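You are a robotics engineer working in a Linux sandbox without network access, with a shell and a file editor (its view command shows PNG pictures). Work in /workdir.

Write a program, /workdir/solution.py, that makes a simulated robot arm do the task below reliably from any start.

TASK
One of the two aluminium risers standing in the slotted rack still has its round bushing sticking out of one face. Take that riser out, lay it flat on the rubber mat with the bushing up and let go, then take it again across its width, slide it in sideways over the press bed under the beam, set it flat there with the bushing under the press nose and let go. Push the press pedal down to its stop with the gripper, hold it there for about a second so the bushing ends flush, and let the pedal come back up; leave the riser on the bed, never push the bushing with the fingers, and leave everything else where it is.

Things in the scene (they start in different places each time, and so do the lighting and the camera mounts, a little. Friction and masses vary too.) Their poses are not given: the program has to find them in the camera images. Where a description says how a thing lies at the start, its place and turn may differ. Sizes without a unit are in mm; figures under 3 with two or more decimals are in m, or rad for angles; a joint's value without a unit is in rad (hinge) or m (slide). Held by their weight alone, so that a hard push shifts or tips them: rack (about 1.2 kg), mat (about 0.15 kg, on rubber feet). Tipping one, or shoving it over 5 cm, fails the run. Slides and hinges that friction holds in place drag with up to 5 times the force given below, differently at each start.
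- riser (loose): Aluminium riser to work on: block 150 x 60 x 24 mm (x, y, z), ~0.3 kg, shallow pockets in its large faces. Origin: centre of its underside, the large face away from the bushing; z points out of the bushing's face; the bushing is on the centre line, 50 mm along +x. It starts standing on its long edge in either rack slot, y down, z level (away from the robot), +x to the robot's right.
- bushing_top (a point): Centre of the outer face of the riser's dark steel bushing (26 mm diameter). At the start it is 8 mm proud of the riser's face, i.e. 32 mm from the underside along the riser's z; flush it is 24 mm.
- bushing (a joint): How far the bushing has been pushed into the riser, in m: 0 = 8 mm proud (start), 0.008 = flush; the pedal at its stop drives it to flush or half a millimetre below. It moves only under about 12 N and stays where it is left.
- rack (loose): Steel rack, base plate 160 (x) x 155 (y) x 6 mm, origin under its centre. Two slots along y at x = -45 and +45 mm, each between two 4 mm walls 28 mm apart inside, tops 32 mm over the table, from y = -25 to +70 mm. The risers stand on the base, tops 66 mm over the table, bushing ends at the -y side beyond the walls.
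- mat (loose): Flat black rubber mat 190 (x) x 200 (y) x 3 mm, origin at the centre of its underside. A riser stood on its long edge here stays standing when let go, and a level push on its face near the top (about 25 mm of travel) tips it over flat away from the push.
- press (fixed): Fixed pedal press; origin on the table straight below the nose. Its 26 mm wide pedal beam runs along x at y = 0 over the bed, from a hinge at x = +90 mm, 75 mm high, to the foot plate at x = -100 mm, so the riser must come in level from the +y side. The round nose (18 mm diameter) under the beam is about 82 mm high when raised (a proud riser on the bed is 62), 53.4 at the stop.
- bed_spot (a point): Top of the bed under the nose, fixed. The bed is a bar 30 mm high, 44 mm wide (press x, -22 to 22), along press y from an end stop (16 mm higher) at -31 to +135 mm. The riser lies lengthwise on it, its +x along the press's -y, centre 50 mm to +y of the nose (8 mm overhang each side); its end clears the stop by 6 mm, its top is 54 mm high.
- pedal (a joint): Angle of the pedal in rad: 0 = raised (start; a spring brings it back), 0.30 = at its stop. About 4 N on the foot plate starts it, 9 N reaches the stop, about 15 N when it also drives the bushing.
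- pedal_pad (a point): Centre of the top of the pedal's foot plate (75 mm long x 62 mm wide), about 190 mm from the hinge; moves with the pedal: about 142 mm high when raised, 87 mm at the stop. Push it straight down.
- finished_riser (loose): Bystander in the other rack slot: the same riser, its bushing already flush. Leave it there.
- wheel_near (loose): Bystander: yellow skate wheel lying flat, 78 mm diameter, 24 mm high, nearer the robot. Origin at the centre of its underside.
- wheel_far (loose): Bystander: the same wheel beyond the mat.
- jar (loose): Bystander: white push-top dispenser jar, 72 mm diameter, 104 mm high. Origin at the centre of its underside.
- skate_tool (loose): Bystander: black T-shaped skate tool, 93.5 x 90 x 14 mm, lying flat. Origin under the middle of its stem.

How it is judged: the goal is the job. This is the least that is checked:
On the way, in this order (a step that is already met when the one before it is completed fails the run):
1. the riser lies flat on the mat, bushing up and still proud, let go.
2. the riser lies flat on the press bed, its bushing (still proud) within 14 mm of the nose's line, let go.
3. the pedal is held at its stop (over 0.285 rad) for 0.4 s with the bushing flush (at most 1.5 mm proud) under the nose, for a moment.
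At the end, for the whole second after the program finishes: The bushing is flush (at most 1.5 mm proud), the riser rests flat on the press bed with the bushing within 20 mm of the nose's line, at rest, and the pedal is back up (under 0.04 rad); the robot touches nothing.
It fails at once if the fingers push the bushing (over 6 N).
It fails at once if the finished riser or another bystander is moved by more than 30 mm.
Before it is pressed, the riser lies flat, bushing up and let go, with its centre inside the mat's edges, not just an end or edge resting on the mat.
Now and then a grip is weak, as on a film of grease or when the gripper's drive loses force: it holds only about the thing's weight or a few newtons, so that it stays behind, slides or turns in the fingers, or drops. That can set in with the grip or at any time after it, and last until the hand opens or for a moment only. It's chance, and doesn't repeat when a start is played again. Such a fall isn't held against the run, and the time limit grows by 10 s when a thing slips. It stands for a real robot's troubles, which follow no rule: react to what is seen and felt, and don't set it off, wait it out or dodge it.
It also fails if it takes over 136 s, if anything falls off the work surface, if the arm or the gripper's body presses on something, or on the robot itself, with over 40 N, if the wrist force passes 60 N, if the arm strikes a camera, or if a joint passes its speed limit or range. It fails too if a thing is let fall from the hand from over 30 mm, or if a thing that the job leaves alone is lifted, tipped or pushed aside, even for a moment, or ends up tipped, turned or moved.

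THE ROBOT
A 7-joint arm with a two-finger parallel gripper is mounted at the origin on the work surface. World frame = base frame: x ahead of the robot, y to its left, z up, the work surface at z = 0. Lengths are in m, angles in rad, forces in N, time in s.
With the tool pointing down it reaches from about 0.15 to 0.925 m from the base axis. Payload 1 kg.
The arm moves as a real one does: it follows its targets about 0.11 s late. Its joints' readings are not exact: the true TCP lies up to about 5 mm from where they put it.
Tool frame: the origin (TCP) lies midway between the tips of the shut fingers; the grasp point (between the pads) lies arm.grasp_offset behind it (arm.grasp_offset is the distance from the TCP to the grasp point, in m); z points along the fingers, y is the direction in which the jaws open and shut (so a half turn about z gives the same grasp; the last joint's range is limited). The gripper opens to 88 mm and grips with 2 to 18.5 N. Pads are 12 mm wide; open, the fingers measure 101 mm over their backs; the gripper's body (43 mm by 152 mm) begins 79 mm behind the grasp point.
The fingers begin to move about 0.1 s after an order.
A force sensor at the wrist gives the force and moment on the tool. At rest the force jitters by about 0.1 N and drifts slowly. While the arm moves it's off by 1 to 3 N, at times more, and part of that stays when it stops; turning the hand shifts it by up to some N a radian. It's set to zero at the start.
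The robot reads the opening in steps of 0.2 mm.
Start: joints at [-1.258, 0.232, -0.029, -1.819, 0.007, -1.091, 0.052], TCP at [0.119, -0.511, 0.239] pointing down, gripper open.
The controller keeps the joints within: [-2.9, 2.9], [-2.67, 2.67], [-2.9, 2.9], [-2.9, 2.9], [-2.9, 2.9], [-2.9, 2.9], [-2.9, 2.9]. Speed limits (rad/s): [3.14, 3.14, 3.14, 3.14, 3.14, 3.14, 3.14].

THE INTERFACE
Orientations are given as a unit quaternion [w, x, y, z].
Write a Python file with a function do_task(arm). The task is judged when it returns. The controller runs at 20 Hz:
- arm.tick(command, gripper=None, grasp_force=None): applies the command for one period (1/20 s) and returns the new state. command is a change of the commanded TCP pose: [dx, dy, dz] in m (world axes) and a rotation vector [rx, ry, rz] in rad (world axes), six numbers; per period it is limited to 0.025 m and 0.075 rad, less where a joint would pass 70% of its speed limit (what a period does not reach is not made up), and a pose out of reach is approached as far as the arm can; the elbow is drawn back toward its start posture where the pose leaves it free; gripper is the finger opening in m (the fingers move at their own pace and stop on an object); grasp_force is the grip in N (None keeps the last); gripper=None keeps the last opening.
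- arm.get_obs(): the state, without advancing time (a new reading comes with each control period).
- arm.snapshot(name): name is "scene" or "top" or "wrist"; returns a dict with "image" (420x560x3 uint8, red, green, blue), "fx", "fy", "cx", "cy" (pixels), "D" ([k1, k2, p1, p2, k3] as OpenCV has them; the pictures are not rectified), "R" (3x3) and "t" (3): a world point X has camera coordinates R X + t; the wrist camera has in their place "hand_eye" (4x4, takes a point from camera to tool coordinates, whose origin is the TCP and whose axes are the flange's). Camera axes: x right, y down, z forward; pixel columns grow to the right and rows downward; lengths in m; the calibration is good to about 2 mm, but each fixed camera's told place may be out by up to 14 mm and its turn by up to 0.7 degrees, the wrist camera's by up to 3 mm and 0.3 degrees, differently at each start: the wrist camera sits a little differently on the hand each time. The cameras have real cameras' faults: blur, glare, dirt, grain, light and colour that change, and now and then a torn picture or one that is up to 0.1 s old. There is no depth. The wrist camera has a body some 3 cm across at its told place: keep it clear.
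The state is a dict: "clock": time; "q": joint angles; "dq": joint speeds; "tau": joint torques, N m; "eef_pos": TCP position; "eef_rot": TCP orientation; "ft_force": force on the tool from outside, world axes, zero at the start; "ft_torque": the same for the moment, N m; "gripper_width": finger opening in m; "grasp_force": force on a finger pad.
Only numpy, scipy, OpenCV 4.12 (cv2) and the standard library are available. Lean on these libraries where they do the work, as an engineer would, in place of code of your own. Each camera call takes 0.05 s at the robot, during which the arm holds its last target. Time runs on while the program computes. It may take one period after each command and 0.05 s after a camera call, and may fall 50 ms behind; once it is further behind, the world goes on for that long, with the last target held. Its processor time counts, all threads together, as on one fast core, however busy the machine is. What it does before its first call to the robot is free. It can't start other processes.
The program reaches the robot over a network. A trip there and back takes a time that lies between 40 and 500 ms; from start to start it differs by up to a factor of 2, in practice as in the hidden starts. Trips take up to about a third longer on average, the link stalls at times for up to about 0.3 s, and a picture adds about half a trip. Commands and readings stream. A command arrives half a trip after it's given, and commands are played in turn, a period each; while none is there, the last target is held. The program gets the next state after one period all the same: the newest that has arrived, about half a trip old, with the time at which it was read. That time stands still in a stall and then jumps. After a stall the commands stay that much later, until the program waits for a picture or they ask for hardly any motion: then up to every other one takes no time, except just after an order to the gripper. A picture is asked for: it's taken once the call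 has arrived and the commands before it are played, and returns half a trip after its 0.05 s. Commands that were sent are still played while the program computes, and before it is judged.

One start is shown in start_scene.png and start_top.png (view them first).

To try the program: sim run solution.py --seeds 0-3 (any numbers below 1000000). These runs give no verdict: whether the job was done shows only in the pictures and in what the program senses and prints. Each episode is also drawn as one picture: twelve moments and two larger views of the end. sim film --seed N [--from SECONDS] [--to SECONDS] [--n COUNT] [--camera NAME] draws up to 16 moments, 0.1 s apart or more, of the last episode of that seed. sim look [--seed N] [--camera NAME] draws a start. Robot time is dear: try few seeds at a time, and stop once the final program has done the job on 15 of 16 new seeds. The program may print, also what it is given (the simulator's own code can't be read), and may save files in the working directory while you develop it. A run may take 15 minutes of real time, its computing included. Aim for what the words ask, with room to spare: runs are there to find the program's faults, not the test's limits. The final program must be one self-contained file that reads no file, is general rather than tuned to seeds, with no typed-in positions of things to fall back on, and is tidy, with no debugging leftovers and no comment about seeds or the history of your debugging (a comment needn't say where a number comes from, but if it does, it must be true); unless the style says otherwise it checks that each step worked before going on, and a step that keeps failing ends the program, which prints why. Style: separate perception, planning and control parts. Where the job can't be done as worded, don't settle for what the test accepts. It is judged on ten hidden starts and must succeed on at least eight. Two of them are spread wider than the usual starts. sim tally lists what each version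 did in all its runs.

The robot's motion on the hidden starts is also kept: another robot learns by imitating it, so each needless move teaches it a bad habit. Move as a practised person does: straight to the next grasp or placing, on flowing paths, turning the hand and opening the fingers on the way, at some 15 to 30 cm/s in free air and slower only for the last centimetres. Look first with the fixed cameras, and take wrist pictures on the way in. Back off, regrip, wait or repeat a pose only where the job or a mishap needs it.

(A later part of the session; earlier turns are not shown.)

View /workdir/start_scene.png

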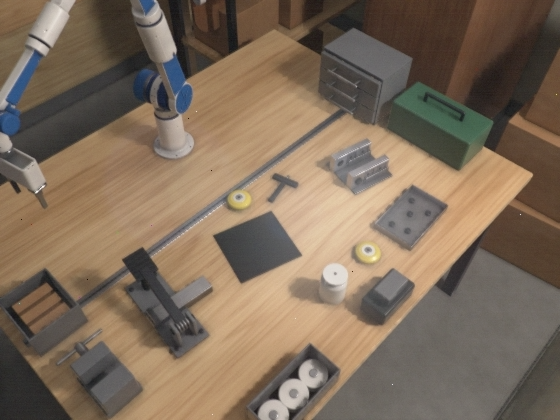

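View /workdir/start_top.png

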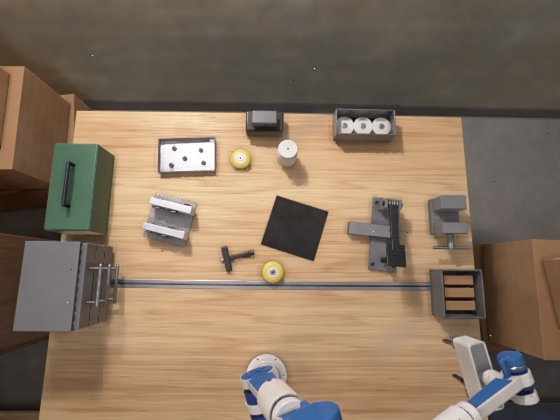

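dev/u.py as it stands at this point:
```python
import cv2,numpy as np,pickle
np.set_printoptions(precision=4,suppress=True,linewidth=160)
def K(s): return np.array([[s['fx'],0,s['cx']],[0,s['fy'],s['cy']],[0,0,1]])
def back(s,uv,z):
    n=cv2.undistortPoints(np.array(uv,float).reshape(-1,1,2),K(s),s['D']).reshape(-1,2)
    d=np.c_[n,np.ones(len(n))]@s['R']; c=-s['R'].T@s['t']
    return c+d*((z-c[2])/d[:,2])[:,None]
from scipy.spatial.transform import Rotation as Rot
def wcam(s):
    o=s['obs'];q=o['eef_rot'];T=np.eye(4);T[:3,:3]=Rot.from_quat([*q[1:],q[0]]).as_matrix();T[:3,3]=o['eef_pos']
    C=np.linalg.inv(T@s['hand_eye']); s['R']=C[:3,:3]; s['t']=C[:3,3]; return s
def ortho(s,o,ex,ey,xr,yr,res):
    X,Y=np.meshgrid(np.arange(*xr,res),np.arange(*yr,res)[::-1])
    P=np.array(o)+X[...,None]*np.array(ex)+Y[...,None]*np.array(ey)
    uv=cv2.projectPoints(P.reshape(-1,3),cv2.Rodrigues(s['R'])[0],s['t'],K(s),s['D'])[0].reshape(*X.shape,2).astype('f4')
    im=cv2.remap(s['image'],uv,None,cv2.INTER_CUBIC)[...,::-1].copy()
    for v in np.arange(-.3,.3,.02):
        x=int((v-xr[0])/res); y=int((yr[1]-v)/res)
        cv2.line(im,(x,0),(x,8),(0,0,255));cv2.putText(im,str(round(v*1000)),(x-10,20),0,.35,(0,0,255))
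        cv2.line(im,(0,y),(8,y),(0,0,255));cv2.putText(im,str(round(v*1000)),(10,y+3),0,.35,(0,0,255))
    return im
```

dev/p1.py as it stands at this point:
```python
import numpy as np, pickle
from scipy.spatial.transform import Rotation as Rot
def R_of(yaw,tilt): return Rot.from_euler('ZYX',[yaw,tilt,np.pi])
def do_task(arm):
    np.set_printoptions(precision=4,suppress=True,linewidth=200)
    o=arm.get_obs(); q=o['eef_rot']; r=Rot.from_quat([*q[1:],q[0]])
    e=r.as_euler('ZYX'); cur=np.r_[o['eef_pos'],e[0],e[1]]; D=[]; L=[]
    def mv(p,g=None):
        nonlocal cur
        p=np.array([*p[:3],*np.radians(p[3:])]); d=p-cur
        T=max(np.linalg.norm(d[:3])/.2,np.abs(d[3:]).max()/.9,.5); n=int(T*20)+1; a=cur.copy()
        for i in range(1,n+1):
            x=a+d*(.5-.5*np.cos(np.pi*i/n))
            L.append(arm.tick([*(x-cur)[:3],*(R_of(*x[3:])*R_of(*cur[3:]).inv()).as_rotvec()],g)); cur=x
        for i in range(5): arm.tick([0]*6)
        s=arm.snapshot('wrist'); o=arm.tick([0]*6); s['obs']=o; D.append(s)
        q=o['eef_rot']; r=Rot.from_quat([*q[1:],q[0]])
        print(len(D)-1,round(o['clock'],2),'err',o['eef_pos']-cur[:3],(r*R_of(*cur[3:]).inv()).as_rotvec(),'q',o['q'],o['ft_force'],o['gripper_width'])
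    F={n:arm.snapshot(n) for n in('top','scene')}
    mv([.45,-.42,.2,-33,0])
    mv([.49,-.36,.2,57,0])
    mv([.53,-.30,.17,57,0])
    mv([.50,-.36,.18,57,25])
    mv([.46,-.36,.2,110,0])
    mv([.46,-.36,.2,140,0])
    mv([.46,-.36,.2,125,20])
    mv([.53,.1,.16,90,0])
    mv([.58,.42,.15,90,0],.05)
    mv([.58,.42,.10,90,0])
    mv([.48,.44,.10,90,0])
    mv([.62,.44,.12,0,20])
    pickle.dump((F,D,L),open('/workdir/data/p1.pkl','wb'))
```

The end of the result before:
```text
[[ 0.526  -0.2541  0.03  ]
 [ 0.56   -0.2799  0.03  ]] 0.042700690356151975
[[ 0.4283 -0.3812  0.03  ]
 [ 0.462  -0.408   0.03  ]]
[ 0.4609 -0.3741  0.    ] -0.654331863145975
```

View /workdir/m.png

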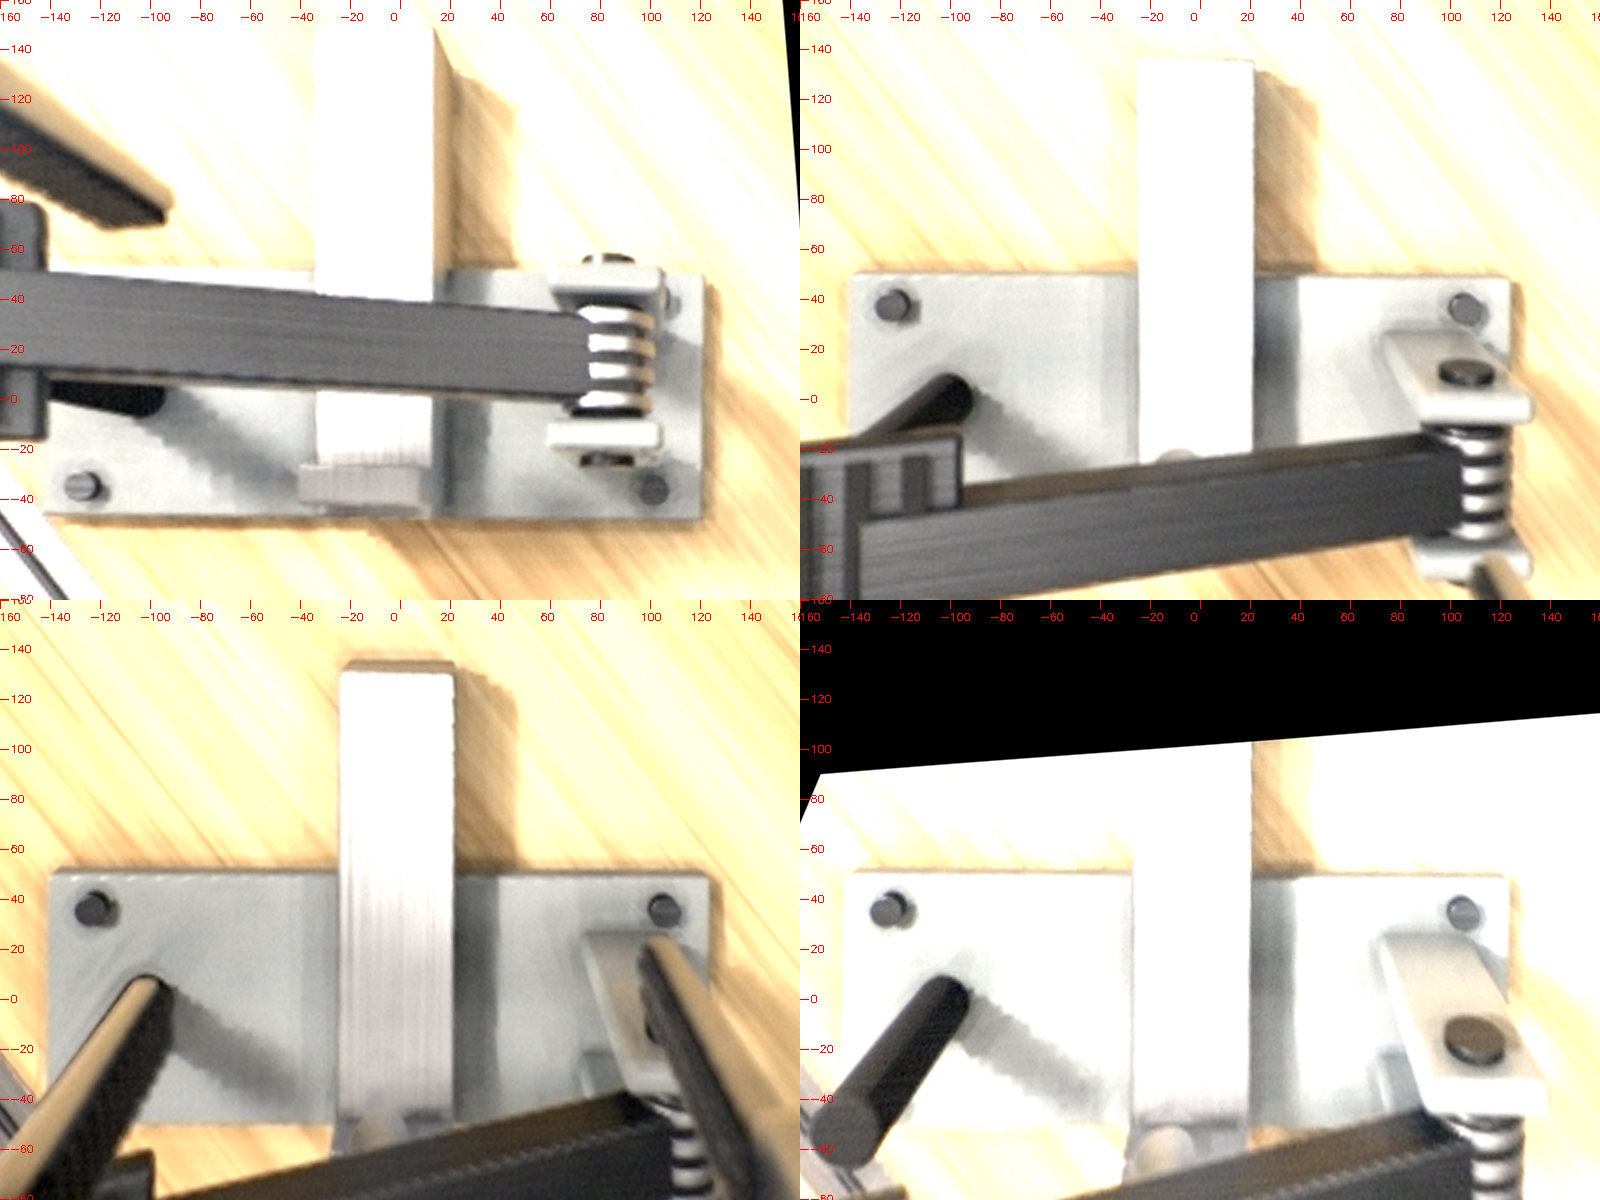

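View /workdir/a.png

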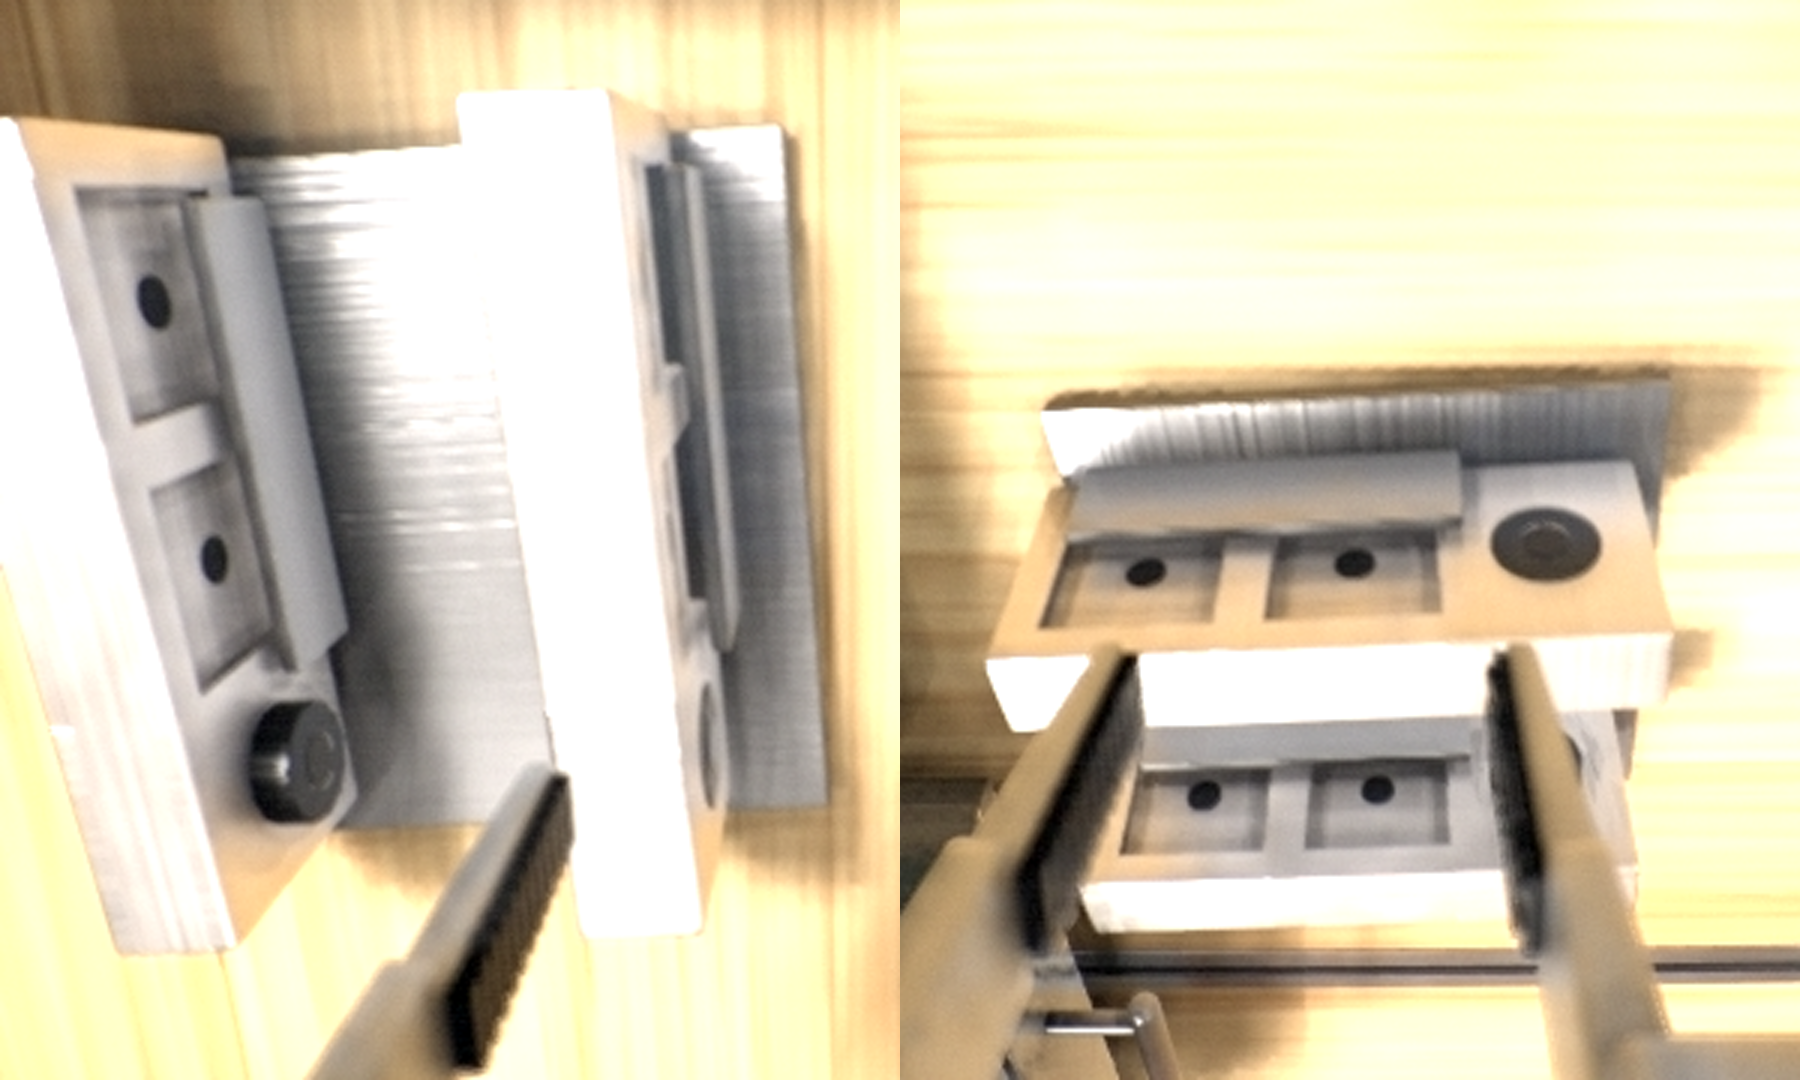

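```bash
cd /workdir; cat > dev/vision.py <<'E'
import cv2
import numpy as np
from scipy import ndimage
from scipy.spatial.transform import Rotation

cv2.setNumThreads(1)
MM = 1e-3


# ======================================================================================
# Geometry
# ======================================================================================

def frame(position=(0, 0, 0), yaw=0.0, pitch=0.0, roll=0.0):
    """A 4x4 pose from a position and z-y-x Euler angles."""
    pose = np.eye(4)
    pose[:3, :3] = Rotation.from_euler("ZYX", [yaw, pitch, roll]).as_matrix()
    pose[:3, 3] = position
    return pose


def apply(pose, points):
    return np.asarray(points) @ pose[:3, :3].T + pose[:3, 3]


def invert(pose):
    return np.linalg.inv(pose)


def heading(direction):
    return np.arctan2(direction[1], direction[0])


def wrap(angle):
    return (angle + np.pi) % (2 * np.pi) - np.pi


class Shape:
    """A thing as the cameras see it: boxes that hide what is behind them, and points on edges.

    Sizes are given in mm and kept in m.
    """

    def __init__(self, spacing):
        self.spacing = spacing * MM
        self.boxes = []
        self.points = np.zeros((0, 3))
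        self.tangents = np.zeros((0, 3))

    def _add(self, points, tangents):
        self.points = np.vstack([self.points, points])
        self.tangents = np.vstack([self.tangents, np.broadcast_to(tangents, points.shape)])

    def line(self, start, end, pose=np.eye(4)):
        start, end = apply(pose, np.array([start, end]) * MM)
        length = np.linalg.norm(end - start)
        count = int(round(length / self.spacing))
        if count:
            shares = (np.arange(count) + 0.5) / count
            self._add(start + shares[:, None] * (end - start), (end - start) / length)

    def rectangle(self, x, y, z, pose=np.eye(4)):
        for i in (0, 1):
            self.line((x[0], y[i], z), (x[1], y[i], z), pose)
            self.line((x[i], y[0], z), (x[i], y[1], z), pose)

    def circle(self, centre, radius, count):
        angles = 2 * np.pi * np.arange(count) / count
        cos, sin, zero = np.cos(angles), np.sin(angles), np.zeros(count)
        self._add((np.array(centre) + radius * np.c_[cos, sin, zero]) * MM, np.c_[-sin, cos, zero])

    def box(self, x, y, z, pose=np.eye(4), edges="all"):
        """Adds a box; edges is "all", "top" or "none"."""
        low, high = np.array([x, y, z]).T * MM
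        self.boxes.append((pose, low, high))
        if edges != "none":
            self.rectangle(x, y, z[1], pose)
        if edges == "all":
            self.rectangle(x, y, z[0], pose)
            for i in x:
                for j in y:
                    self.line((i, j, z[0]), (i, j, z[1]), pose)

    def include(self, other, pose):
        self._add(apply(pose, other.points), other.tangents @ pose[:3, :3].T)
        self.boxes += [(pose @ own, low, high) for own, low, high in other.boxes]

    def hides(self, eye, points):
        """Which of the points the boxes hide from the eye (all in the shape's frame)."""
        hidden = np.zeros(len(points), bool)
        for pose, low, high in self.boxes:
            start = (points - pose[:3, 3]) @ pose[:3, :3]
            ray = (eye - points) @ pose[:3, :3] + 1e-12
            a, b = (low + 0.2 * MM - start) / ray, (high - 0.2 * MM - start) / ray
            enter, leave = np.minimum(a, b).max(1), np.maximum(a, b).min(1)
            hidden |= (leave > np.maximum(enter, 0)) & (enter < 1)
        return hidden


# ======================================================================================
# Perception
# ======================================================================================

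class View:
    """One picture with its camera, and the things known to stand in the way."""

    def __init__(self, shot, camera_pose, blockers=()):
        self.image = shot["image"]
        self.K = np.array([[shot["fx"], 0, shot["cx"]], [0, shot["fy"], shot["cy"]], [0, 0, 1]])
        self.D = np.asarray(shot["D"], float)
        self.to_camera = invert(camera_pose)
        self.eye = camera_pose[:3, 3]
        self.blockers = list(blockers)
        # Log brightness and log red/blue: grey metal differs from wood in the second even in glare.
        log = np.log(cv2.medianBlur(self.image, 3).astype(np.float32) + 25)
        self.features = np.dstack([log.mean(2), 1.5 * (log[..., 0] - log[..., 2])])
        self.features[..., 1] = cv2.GaussianBlur(self.features[..., 1], (0, 0), 0.8)

    def project(self, points):
        local = apply(self.to_camera, points)
        depth = np.maximum(local[..., 2], 1e-3)
        x, y = np.clip(local[..., 0] / depth, -1.1, 1.1), np.clip(local[..., 1] / depth, -1.1, 1.1)
        k1, k2, p1, p2, k3 = self.D
        r2 = x * x + y * y
        gain = 1 + r2 * (k1 + r2 * (k2 + r2 * k3))
        u = x * gain + 2 * p1 * x * y + p2 * (r2 + 2 * x * x)
        v = y * gain + 2 * p2 * x * y + p1 * (r2 + 2 * y * y)
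        return np.stack([u, v], -1) * self.K[[0, 1], [0, 1]] + self.K[:2, 2]

    def sample(self, pixels):
        return cv2.remap(self.features, pixels.astype(np.float32), None, cv2.INTER_LINEAR,
                         borderMode=cv2.BORDER_REPLICATE)

    def sees(self, points):
        pixels = self.project(points)
        seen = ((pixels > 3) & (pixels < np.array(self.image.shape[1::-1]) - 4)).all(1)
        for shape, pose in self.blockers:
            back = invert(pose)
            seen &= ~shape.hides(apply(back, self.eye), apply(back, points))
        return seen

    def edges_of(self, shape, pose):
        """The shape's edge points and tangents that this view shows, in the shape's frame."""
        shown = ~shape.hides(apply(invert(pose), self.eye), shape.points)
        shown &= self.sees(apply(pose, shape.points))
        return shape.points[shown], shape.tangents[shown]


class TableSearch:
    """Scores a shape at every place of a patch of table by how well its edges meet the picture's.

    The picture is redrawn as if the camera looked straight down. A level at another height is
    then the same drawing scaled about the camera's foot, and a move of the shape is a shift.
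    """

    DIRECTIONS = 12

    def __init__(self, view, low, high, step, reach, tallest):
        self.view, self.step, self.low = view, step, np.asarray(low, float)
        self.size = np.round((np.asarray(high) - low) / step).astype(int) + 1
        self.pad = int(np.ceil(reach / step)) + 1
        self.levels = {}
        corners = np.array([self.low - self.pad * step, self.low + (self.size + self.pad) * step])
        corners = np.vstack([corners, self._shadow(corners, tallest)])
        self.origin, self.fine = corners.min(0), step * 0.6
        x, y = (np.arange(a, b, self.fine, dtype=np.float32) for a, b in zip(self.origin, corners.max(0)))
        grid = np.stack(np.broadcast_arrays(x[::4, None], y[None, ::4], np.float32(0)), -1)
        pixels = cv2.warpAffine(view.project(grid).astype(np.float32), np.array([[4.0, 0, 0], [0, 4, 0]]),
                                (len(y), len(x)), borderMode=cv2.BORDER_REPLICATE)
        flat = view.sample(pixels)
        inside = cv2.inRange(pixels, (1, 1), (view.image.shape[1] - 2, view.image.shape[0] - 2)) > 0
        gx, gy = (cv2.Sobel(flat, -1, *order, scale=1 / 8) for order in ((0, 1), (1, 0)))
        xx, xy, yy = (cv2.GaussianBlur(p[..., 0] + p[..., 1], (3, 3), 0.7) * inside
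                      for p in (gx * gx, gx * gy, gy * gy))
        floor = 0.012 + 2 * float(np.sqrt(np.median((xx + yy)[inside][::7]))) if inside.any() else 1.0
        self.responses = []
        for angle in np.pi * np.arange(self.DIRECTIONS) / self.DIRECTIONS:
            cos, sin = float(np.cos(angle)), float(np.sin(angle))
            along = np.abs(cos * cos * xx + 2 * cos * sin * xy + sin * sin * yy)
            along, across = np.sqrt(along), np.sqrt(np.abs(xx + yy - along))
            self.responses.append(np.maximum(across - 1.5 * along, 0) / (across + floor))

    def _shadow(self, xy, height):
        """Where the ray through a point at this height meets the table."""
        eye = self.view.eye
        return eye[:2] + (xy - eye[:2]) * eye[2] / (eye[2] - height)

    def _level(self, level, direction):
        if (level, direction) not in self.levels:
            height = level * self.step
            start = (self._shadow(self.low - self.pad * self.step, height) - self.origin) / self.fine
            scale = self.step / self.fine * self.view.eye[2] / (self.view.eye[2] - height)
            self.levels[level, direction] = cv2.warpAffine(
                self.responses[direction], np.array([[scale, 0, start[1]], [0, scale, start[0]]]),
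                tuple(self.size[::-1] + 2 * self.pad), flags=cv2.INTER_LINEAR | cv2.WARP_INVERSE_MAP)
        return self.levels[level, direction]

    def place(self, cell):
        return self.low + np.asarray(cell) * self.step

    def scores(self, shape, yaws, rest=np.eye(4)):
        """Scores by (yaw, x cell, y cell) of the shape in the pose frame((x, y, 0), yaw) @ rest."""
        volume = np.zeros((len(yaws), *self.size), np.float32)
        middle = (*self.place(self.size / 2), 0)
        for total, yaw in zip(volume, yaws):
            pose = frame(yaw=yaw) @ rest
            shown = ~shape.hides(apply(invert(frame(middle) @ pose), self.view.eye), shape.points)
            tangents = shape.tangents @ pose[:3, :3].T
            shown &= np.abs(tangents[:, 2]) < 0.5
            cells = np.round(apply(pose, shape.points[shown]) / self.step).astype(int) + (self.pad, self.pad, 0)
            directions = np.round(heading(tangents[shown].T) / np.pi * self.DIRECTIONS).astype(int)
            for (i, j, level), direction in zip(cells, directions % self.DIRECTIONS):
                total += self._level(level, direction)[i:i + self.size[0], j:j + self.size[1]]
            total /= max(len(cells), 1)
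        return volume


def match_edges(view, points, tangents, reach):
    """Looks up to reach pixels across each edge point (world frame) for the picture's edge.

    Returns the points' pixels, the edges' normals, the distances found and their weights.
    """
    pixels = view.project(points)
    along = view.project(points + MM * tangents) - pixels
    along /= np.linalg.norm(along, axis=1, keepdims=True) + 1e-9
    normals = along[:, ::-1] * (1, -1)
    offsets = np.arange(-reach - 1.5, reach + 1.6, 0.5)
    lines = pixels[:, None] + offsets[:, None] * normals[:, None]
    profile = sum(view.sample(lines + side * along[:, None]) for side in (-2, -1, 0, 1, 2)) / 5
    slope = np.linalg.norm(profile[:, 4:] - profile[:, :-4], axis=2)
    middle, before, after = slope[:, 1:-1], slope[:, :-2], slope[:, 2:]
    offsets = offsets[3:-3]
    strength = middle / (middle + 0.06) * ((middle >= before) & (middle > after))
    best = np.argmax(strength * np.exp(-0.5 * (offsets / reach) ** 2), 1)
    pick = np.arange(len(points)), best
    bend = np.minimum(before[pick] - 2 * middle[pick] + after[pick], -1e-6)
    found = offsets[best] + 0.25 * np.clip((before[pick] - after[pick]) / bend, -1, 1)
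    return pixels, normals, found, strength[pick] ** 2


def nudge(pose, change, pivot):
    """The pose shifted by change[:3] and turned by change[3:], in the axes of the pivot frame."""
    step = np.eye(4)
    step[:3, :3] = Rotation.from_rotvec(change[3:]).as_matrix()
    step[:3, 3] = change[:3]
    return pivot @ step @ invert(pivot) @ pose


def refine(view, shape, pose, freedom, pivot=None, reaches=(5, 4, 3, 2, 2, 2)):
    """Fits the shape's edges to the picture; returns the pose and the share of edges that match.

    freedom holds how far the pose may be out along and about the axes of the pivot frame,
    which by default is level and at the shape's origin.
    """
    pivot = frame(pose[:3, 3]) if pivot is None else pivot
    freedom = np.asarray(freedom, float)
    points, tangents = view.edges_of(shape, pose)
    if len(points) < 12:
        return pose, 0.0
    change, fitted = np.zeros(6), pose
    for reach in reaches:
        world = apply(fitted, points)
        pixels, normals, found, weights = match_edges(view, world, tangents @ fitted[:3, :3].T, reach)
        arms, axes = world - pivot[:3, 3], pivot[:3, :3].T
        motions = [np.broadcast_to(axis, world.shape) for axis in axes] + [np.cross(axis, arms) for axis in axes]
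        jacobian = ((view.project(world + 1e-4 * np.array(motions)) - pixels) * normals).sum(2).T / 1e-4 * freedom
        step = np.zeros(6)
        for _ in range(3):
            trust = weights / (1 + ((found - jacobian @ step) / (0.35 * reach)) ** 2) / 4
            step = np.linalg.solve(jacobian.T @ (trust[:, None] * jacobian) + np.eye(6),
                                   jacobian.T @ (trust * found) - change)
        change += step
        fitted = nudge(pose, change * freedom, pivot)
    return fitted, float(np.mean(weights * np.exp(-0.5 * (found - jacobian @ step) ** 2)))
E
cat >> dev/u.py <<'E'
import vision as V
def view(s):
    C=np.eye(4);C[:3,:3]=s['R'];C[:3,3]=s['t']; return V.View(s,np.linalg.inv(C))
def draw(v,items,k=2):
    im=cv2.resize(v.image[...,::-1],None,fx=k,fy=k,interpolation=cv2.INTER_CUBIC)
    for n,(sh,p) in enumerate(items):
        P,_=v.edges_of(sh,p)
        for u in v.project(V.apply(p,P)): cv2.circle(im,tuple(np.round(((u+.5)*k-.5)*4).astype(int)),5 if k>1 else 3,[(0,0,255),(0,200,0),(255,0,0),(255,0,255)][n%4],-1,cv2.LINE_AA,2)
    return im
def tile(I,n):
    I=list(I)+[np.zeros_like(I[0])]*(-len(I)%n); return np.vstack([np.hstack(I[i:i+n]) for i in range(0,len(I),n)])
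E
cat > dev/dims.py <<'E'
from u import *
from vision import *
F,D,L=pickle.load(open('data/p1.pkl','rb')); D=[wcam(d) for d in D]
d0=dict(bx0=-140,bx1=122,by=49,bz=8,sy=-43,cx0=73,cx1=107,cy0=18,cy1=26,cz=92,m0=-170,mz0=-6,mz1=12,f0=-227.5,f1=-152.5,fz0=3,fz1=12,ox0=-123,ox1=105,oy=36,oz=12,orr=6)
def mk(d):
    g=type('o',(),d); s=Shape(1)
    def line(a,b,pose=np.eye(4),n=[0]):
        a,b=apply(pose,np.array([a,b])*MM); Ln=np.linalg.norm(b-a); k=s.i; s.i+=1
        if k>=len(CN): CN.append(int(round(Ln/.005)))
        c=CN[k]
        if c: s._add(a+((np.arange(c)+.5)/c)[:,None]*(b-a),(b-a)/Ln)
    s.i=0; s.line=line
    s.box((g.bx0,g.bx1),(-g.by,g.by),(0,g.bz),edges='top')
    s.box((-22,22),(-31,135),(0,30),edges='top'); s.box((-22,22),(g.sy,-31),(8,46),edges='top')
    for y in((g.cy0,g.cy1),(-g.cy1,-g.cy0)): s.box((g.cx0,g.cx1),y,(8,g.cz))
    H=frame((.09,0,.075),pitch=.3)
    s.box((g.m0,-8),(-13,13),(g.mz0,g.mz1),H); s.box((g.f0,g.f1),(-31,31),(g.fz0,g.fz1),H)
    for x in(g.ox0,g.ox1):
        for y in(-g.oy,g.oy): s.circle((x,y,g.oz),g.orr,10)
    return s
CN=[]
ks=list(d0); N=len(ks); x=np.zeros(N+3+6+7*3)
def state(x):
    s=mk({k:d0[k]+x[i] for i,k in enumerate(ks)}); P=frame((.4609+x[N]*MM,-.3741+x[N+1]*MM,0),-.654+x[N+2]*.005)
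    Vs=[]
    for i in range(7):
        v=VS[i]; C=C0[i]@frame(x[N+3:N+6]*MM,*(x[N+6:N+9]*.002)); C[:3,3]+=x[N+9+3*i:N+12+3*i]*MM*.3
        Vs.append(C)
    return s,P,Vs
VS=[view(d) for d in D[:7]]; C0=[invert(v.to_camera) for v in VS]
def setc(i,C): VS[i].to_camera=invert(C); VS[i].eye=C[:3,3]
for reach in (7,6,5,4,4,3,3,2,2,2):
    s,P,Cs=state(x); M=[]
    for i,v in enumerate(VS):
        setc(i,Cs[i]); m=~s.hides(apply(invert(P),v.eye),s.points)&v.sees(apply(P,s.points))
        M.append((m,*match_edges(v,apply(P,s.points[m]),s.tangents[m]@P[:3,:3].T,reach)))
    def res(x):
        s,P,Cs=state(x); r=[]
        for i,v in enumerate(VS):
            setc(i,Cs[i]); m,px,n,f,w=M[i]; r.append(np.sqrt(w)*(((v.project(apply(P,s.points[m]))-px)*n).sum(1)-f))
        return np.r_[np.concatenate(r),x[:N+3]*.15,x[N+3:]*.7]
    from scipy.optimize import least_squares
    x=least_squares(res,x,loss='cauchy',f_scale=reach*.3,max_nfev=6,diff_step=None).x
print({k:round(d0[k]+x[i],1) for i,k in enumerate(ks)},x[N:])
s,P,Cs=state(x)
for i in range(7): setc(i,Cs[i])
cv2.imwrite('m.png',tile([draw(VS[i],[(s,P)])[:, :900] for i in (0,1,3,5)],2))
# cabinet and toolbox corners
def tri(a,b):
    A=np.zeros((3,3));B=np.zeros(3)
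    for s,uv in((F['top'],a),(F['scene'],b)):
        c=-s['R'].T@s['t']; d=back(s,[uv],0)[0]-c; d/=np.linalg.norm(d); Q=np.eye(3)-np.outer(d,d); A+=Q;B+=Q@c
    return np.linalg.solve(A,B)
cv2.imwrite('a.png',np.hstack([cv2.resize(F['top']['image'][120:350,0:200,::-1],None,fx=4,fy=4),cv2.resize(F['scene']['image'][0:230,290:520,::-1],None,fx=4,fy=4)]))
print(tri((82,242),(365,82)),tri((73,330),(311,52)),tri((98,146),(460,143)),tri((89,233),(382,100)))
E
python3 dev/dims.py
```

View /workdir/m.png

View /workdir/a.png

```text
{'bx0': np.float64(-141.2), 'bx1': np.float64(125.6), 'by': np.float64(50.1), 'bz': np.float64(9.4), 'sy': np.float64(-44.9), 'cx0': np.float64(74.4), 'cx1': np.float64(107.2), 'cy0': np.float64(19.4), 'cy1': np.float64(29.4), 'cz': np.float64(90.3), 'm0': np.float64(-177.9), 'mz0': np.float64(0.2), 'mz1': np.float64(12.9), 'f0': np.float64(-229.2), 'f1': np.float64(-154.0), 'fz0': np.float64(6.1), 'fz1': np.float64(10.8), 'ox0': np.float64(-120.5), 'ox1': np.float64(106.1), 'oy': np.float64(38.1), 'oz': np.float64(13.8), 'orr': np.float64(6.6)} [ 0.2796  2.6658 -1.368  -2.0706 -0.7877 -5.183   1.3718  3.823   1.1722  0.0554 -0.3809  0.2757 -1.4217  2.3133 -0.2165  0.3424  3.1739 -0.2277 -0.7186
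 -3.5705 -0.2125  0.2357  1.7382  1.5376 -0.1984 -0.8882 -0.1658  0.6702  0.0806  1.3066]
[0.4352 0.5385 0.2155] [0.1809 0.5601 0.1959] [0.7798 0.5791 0.1234] [0.4775 0.5791 0.1307]
```

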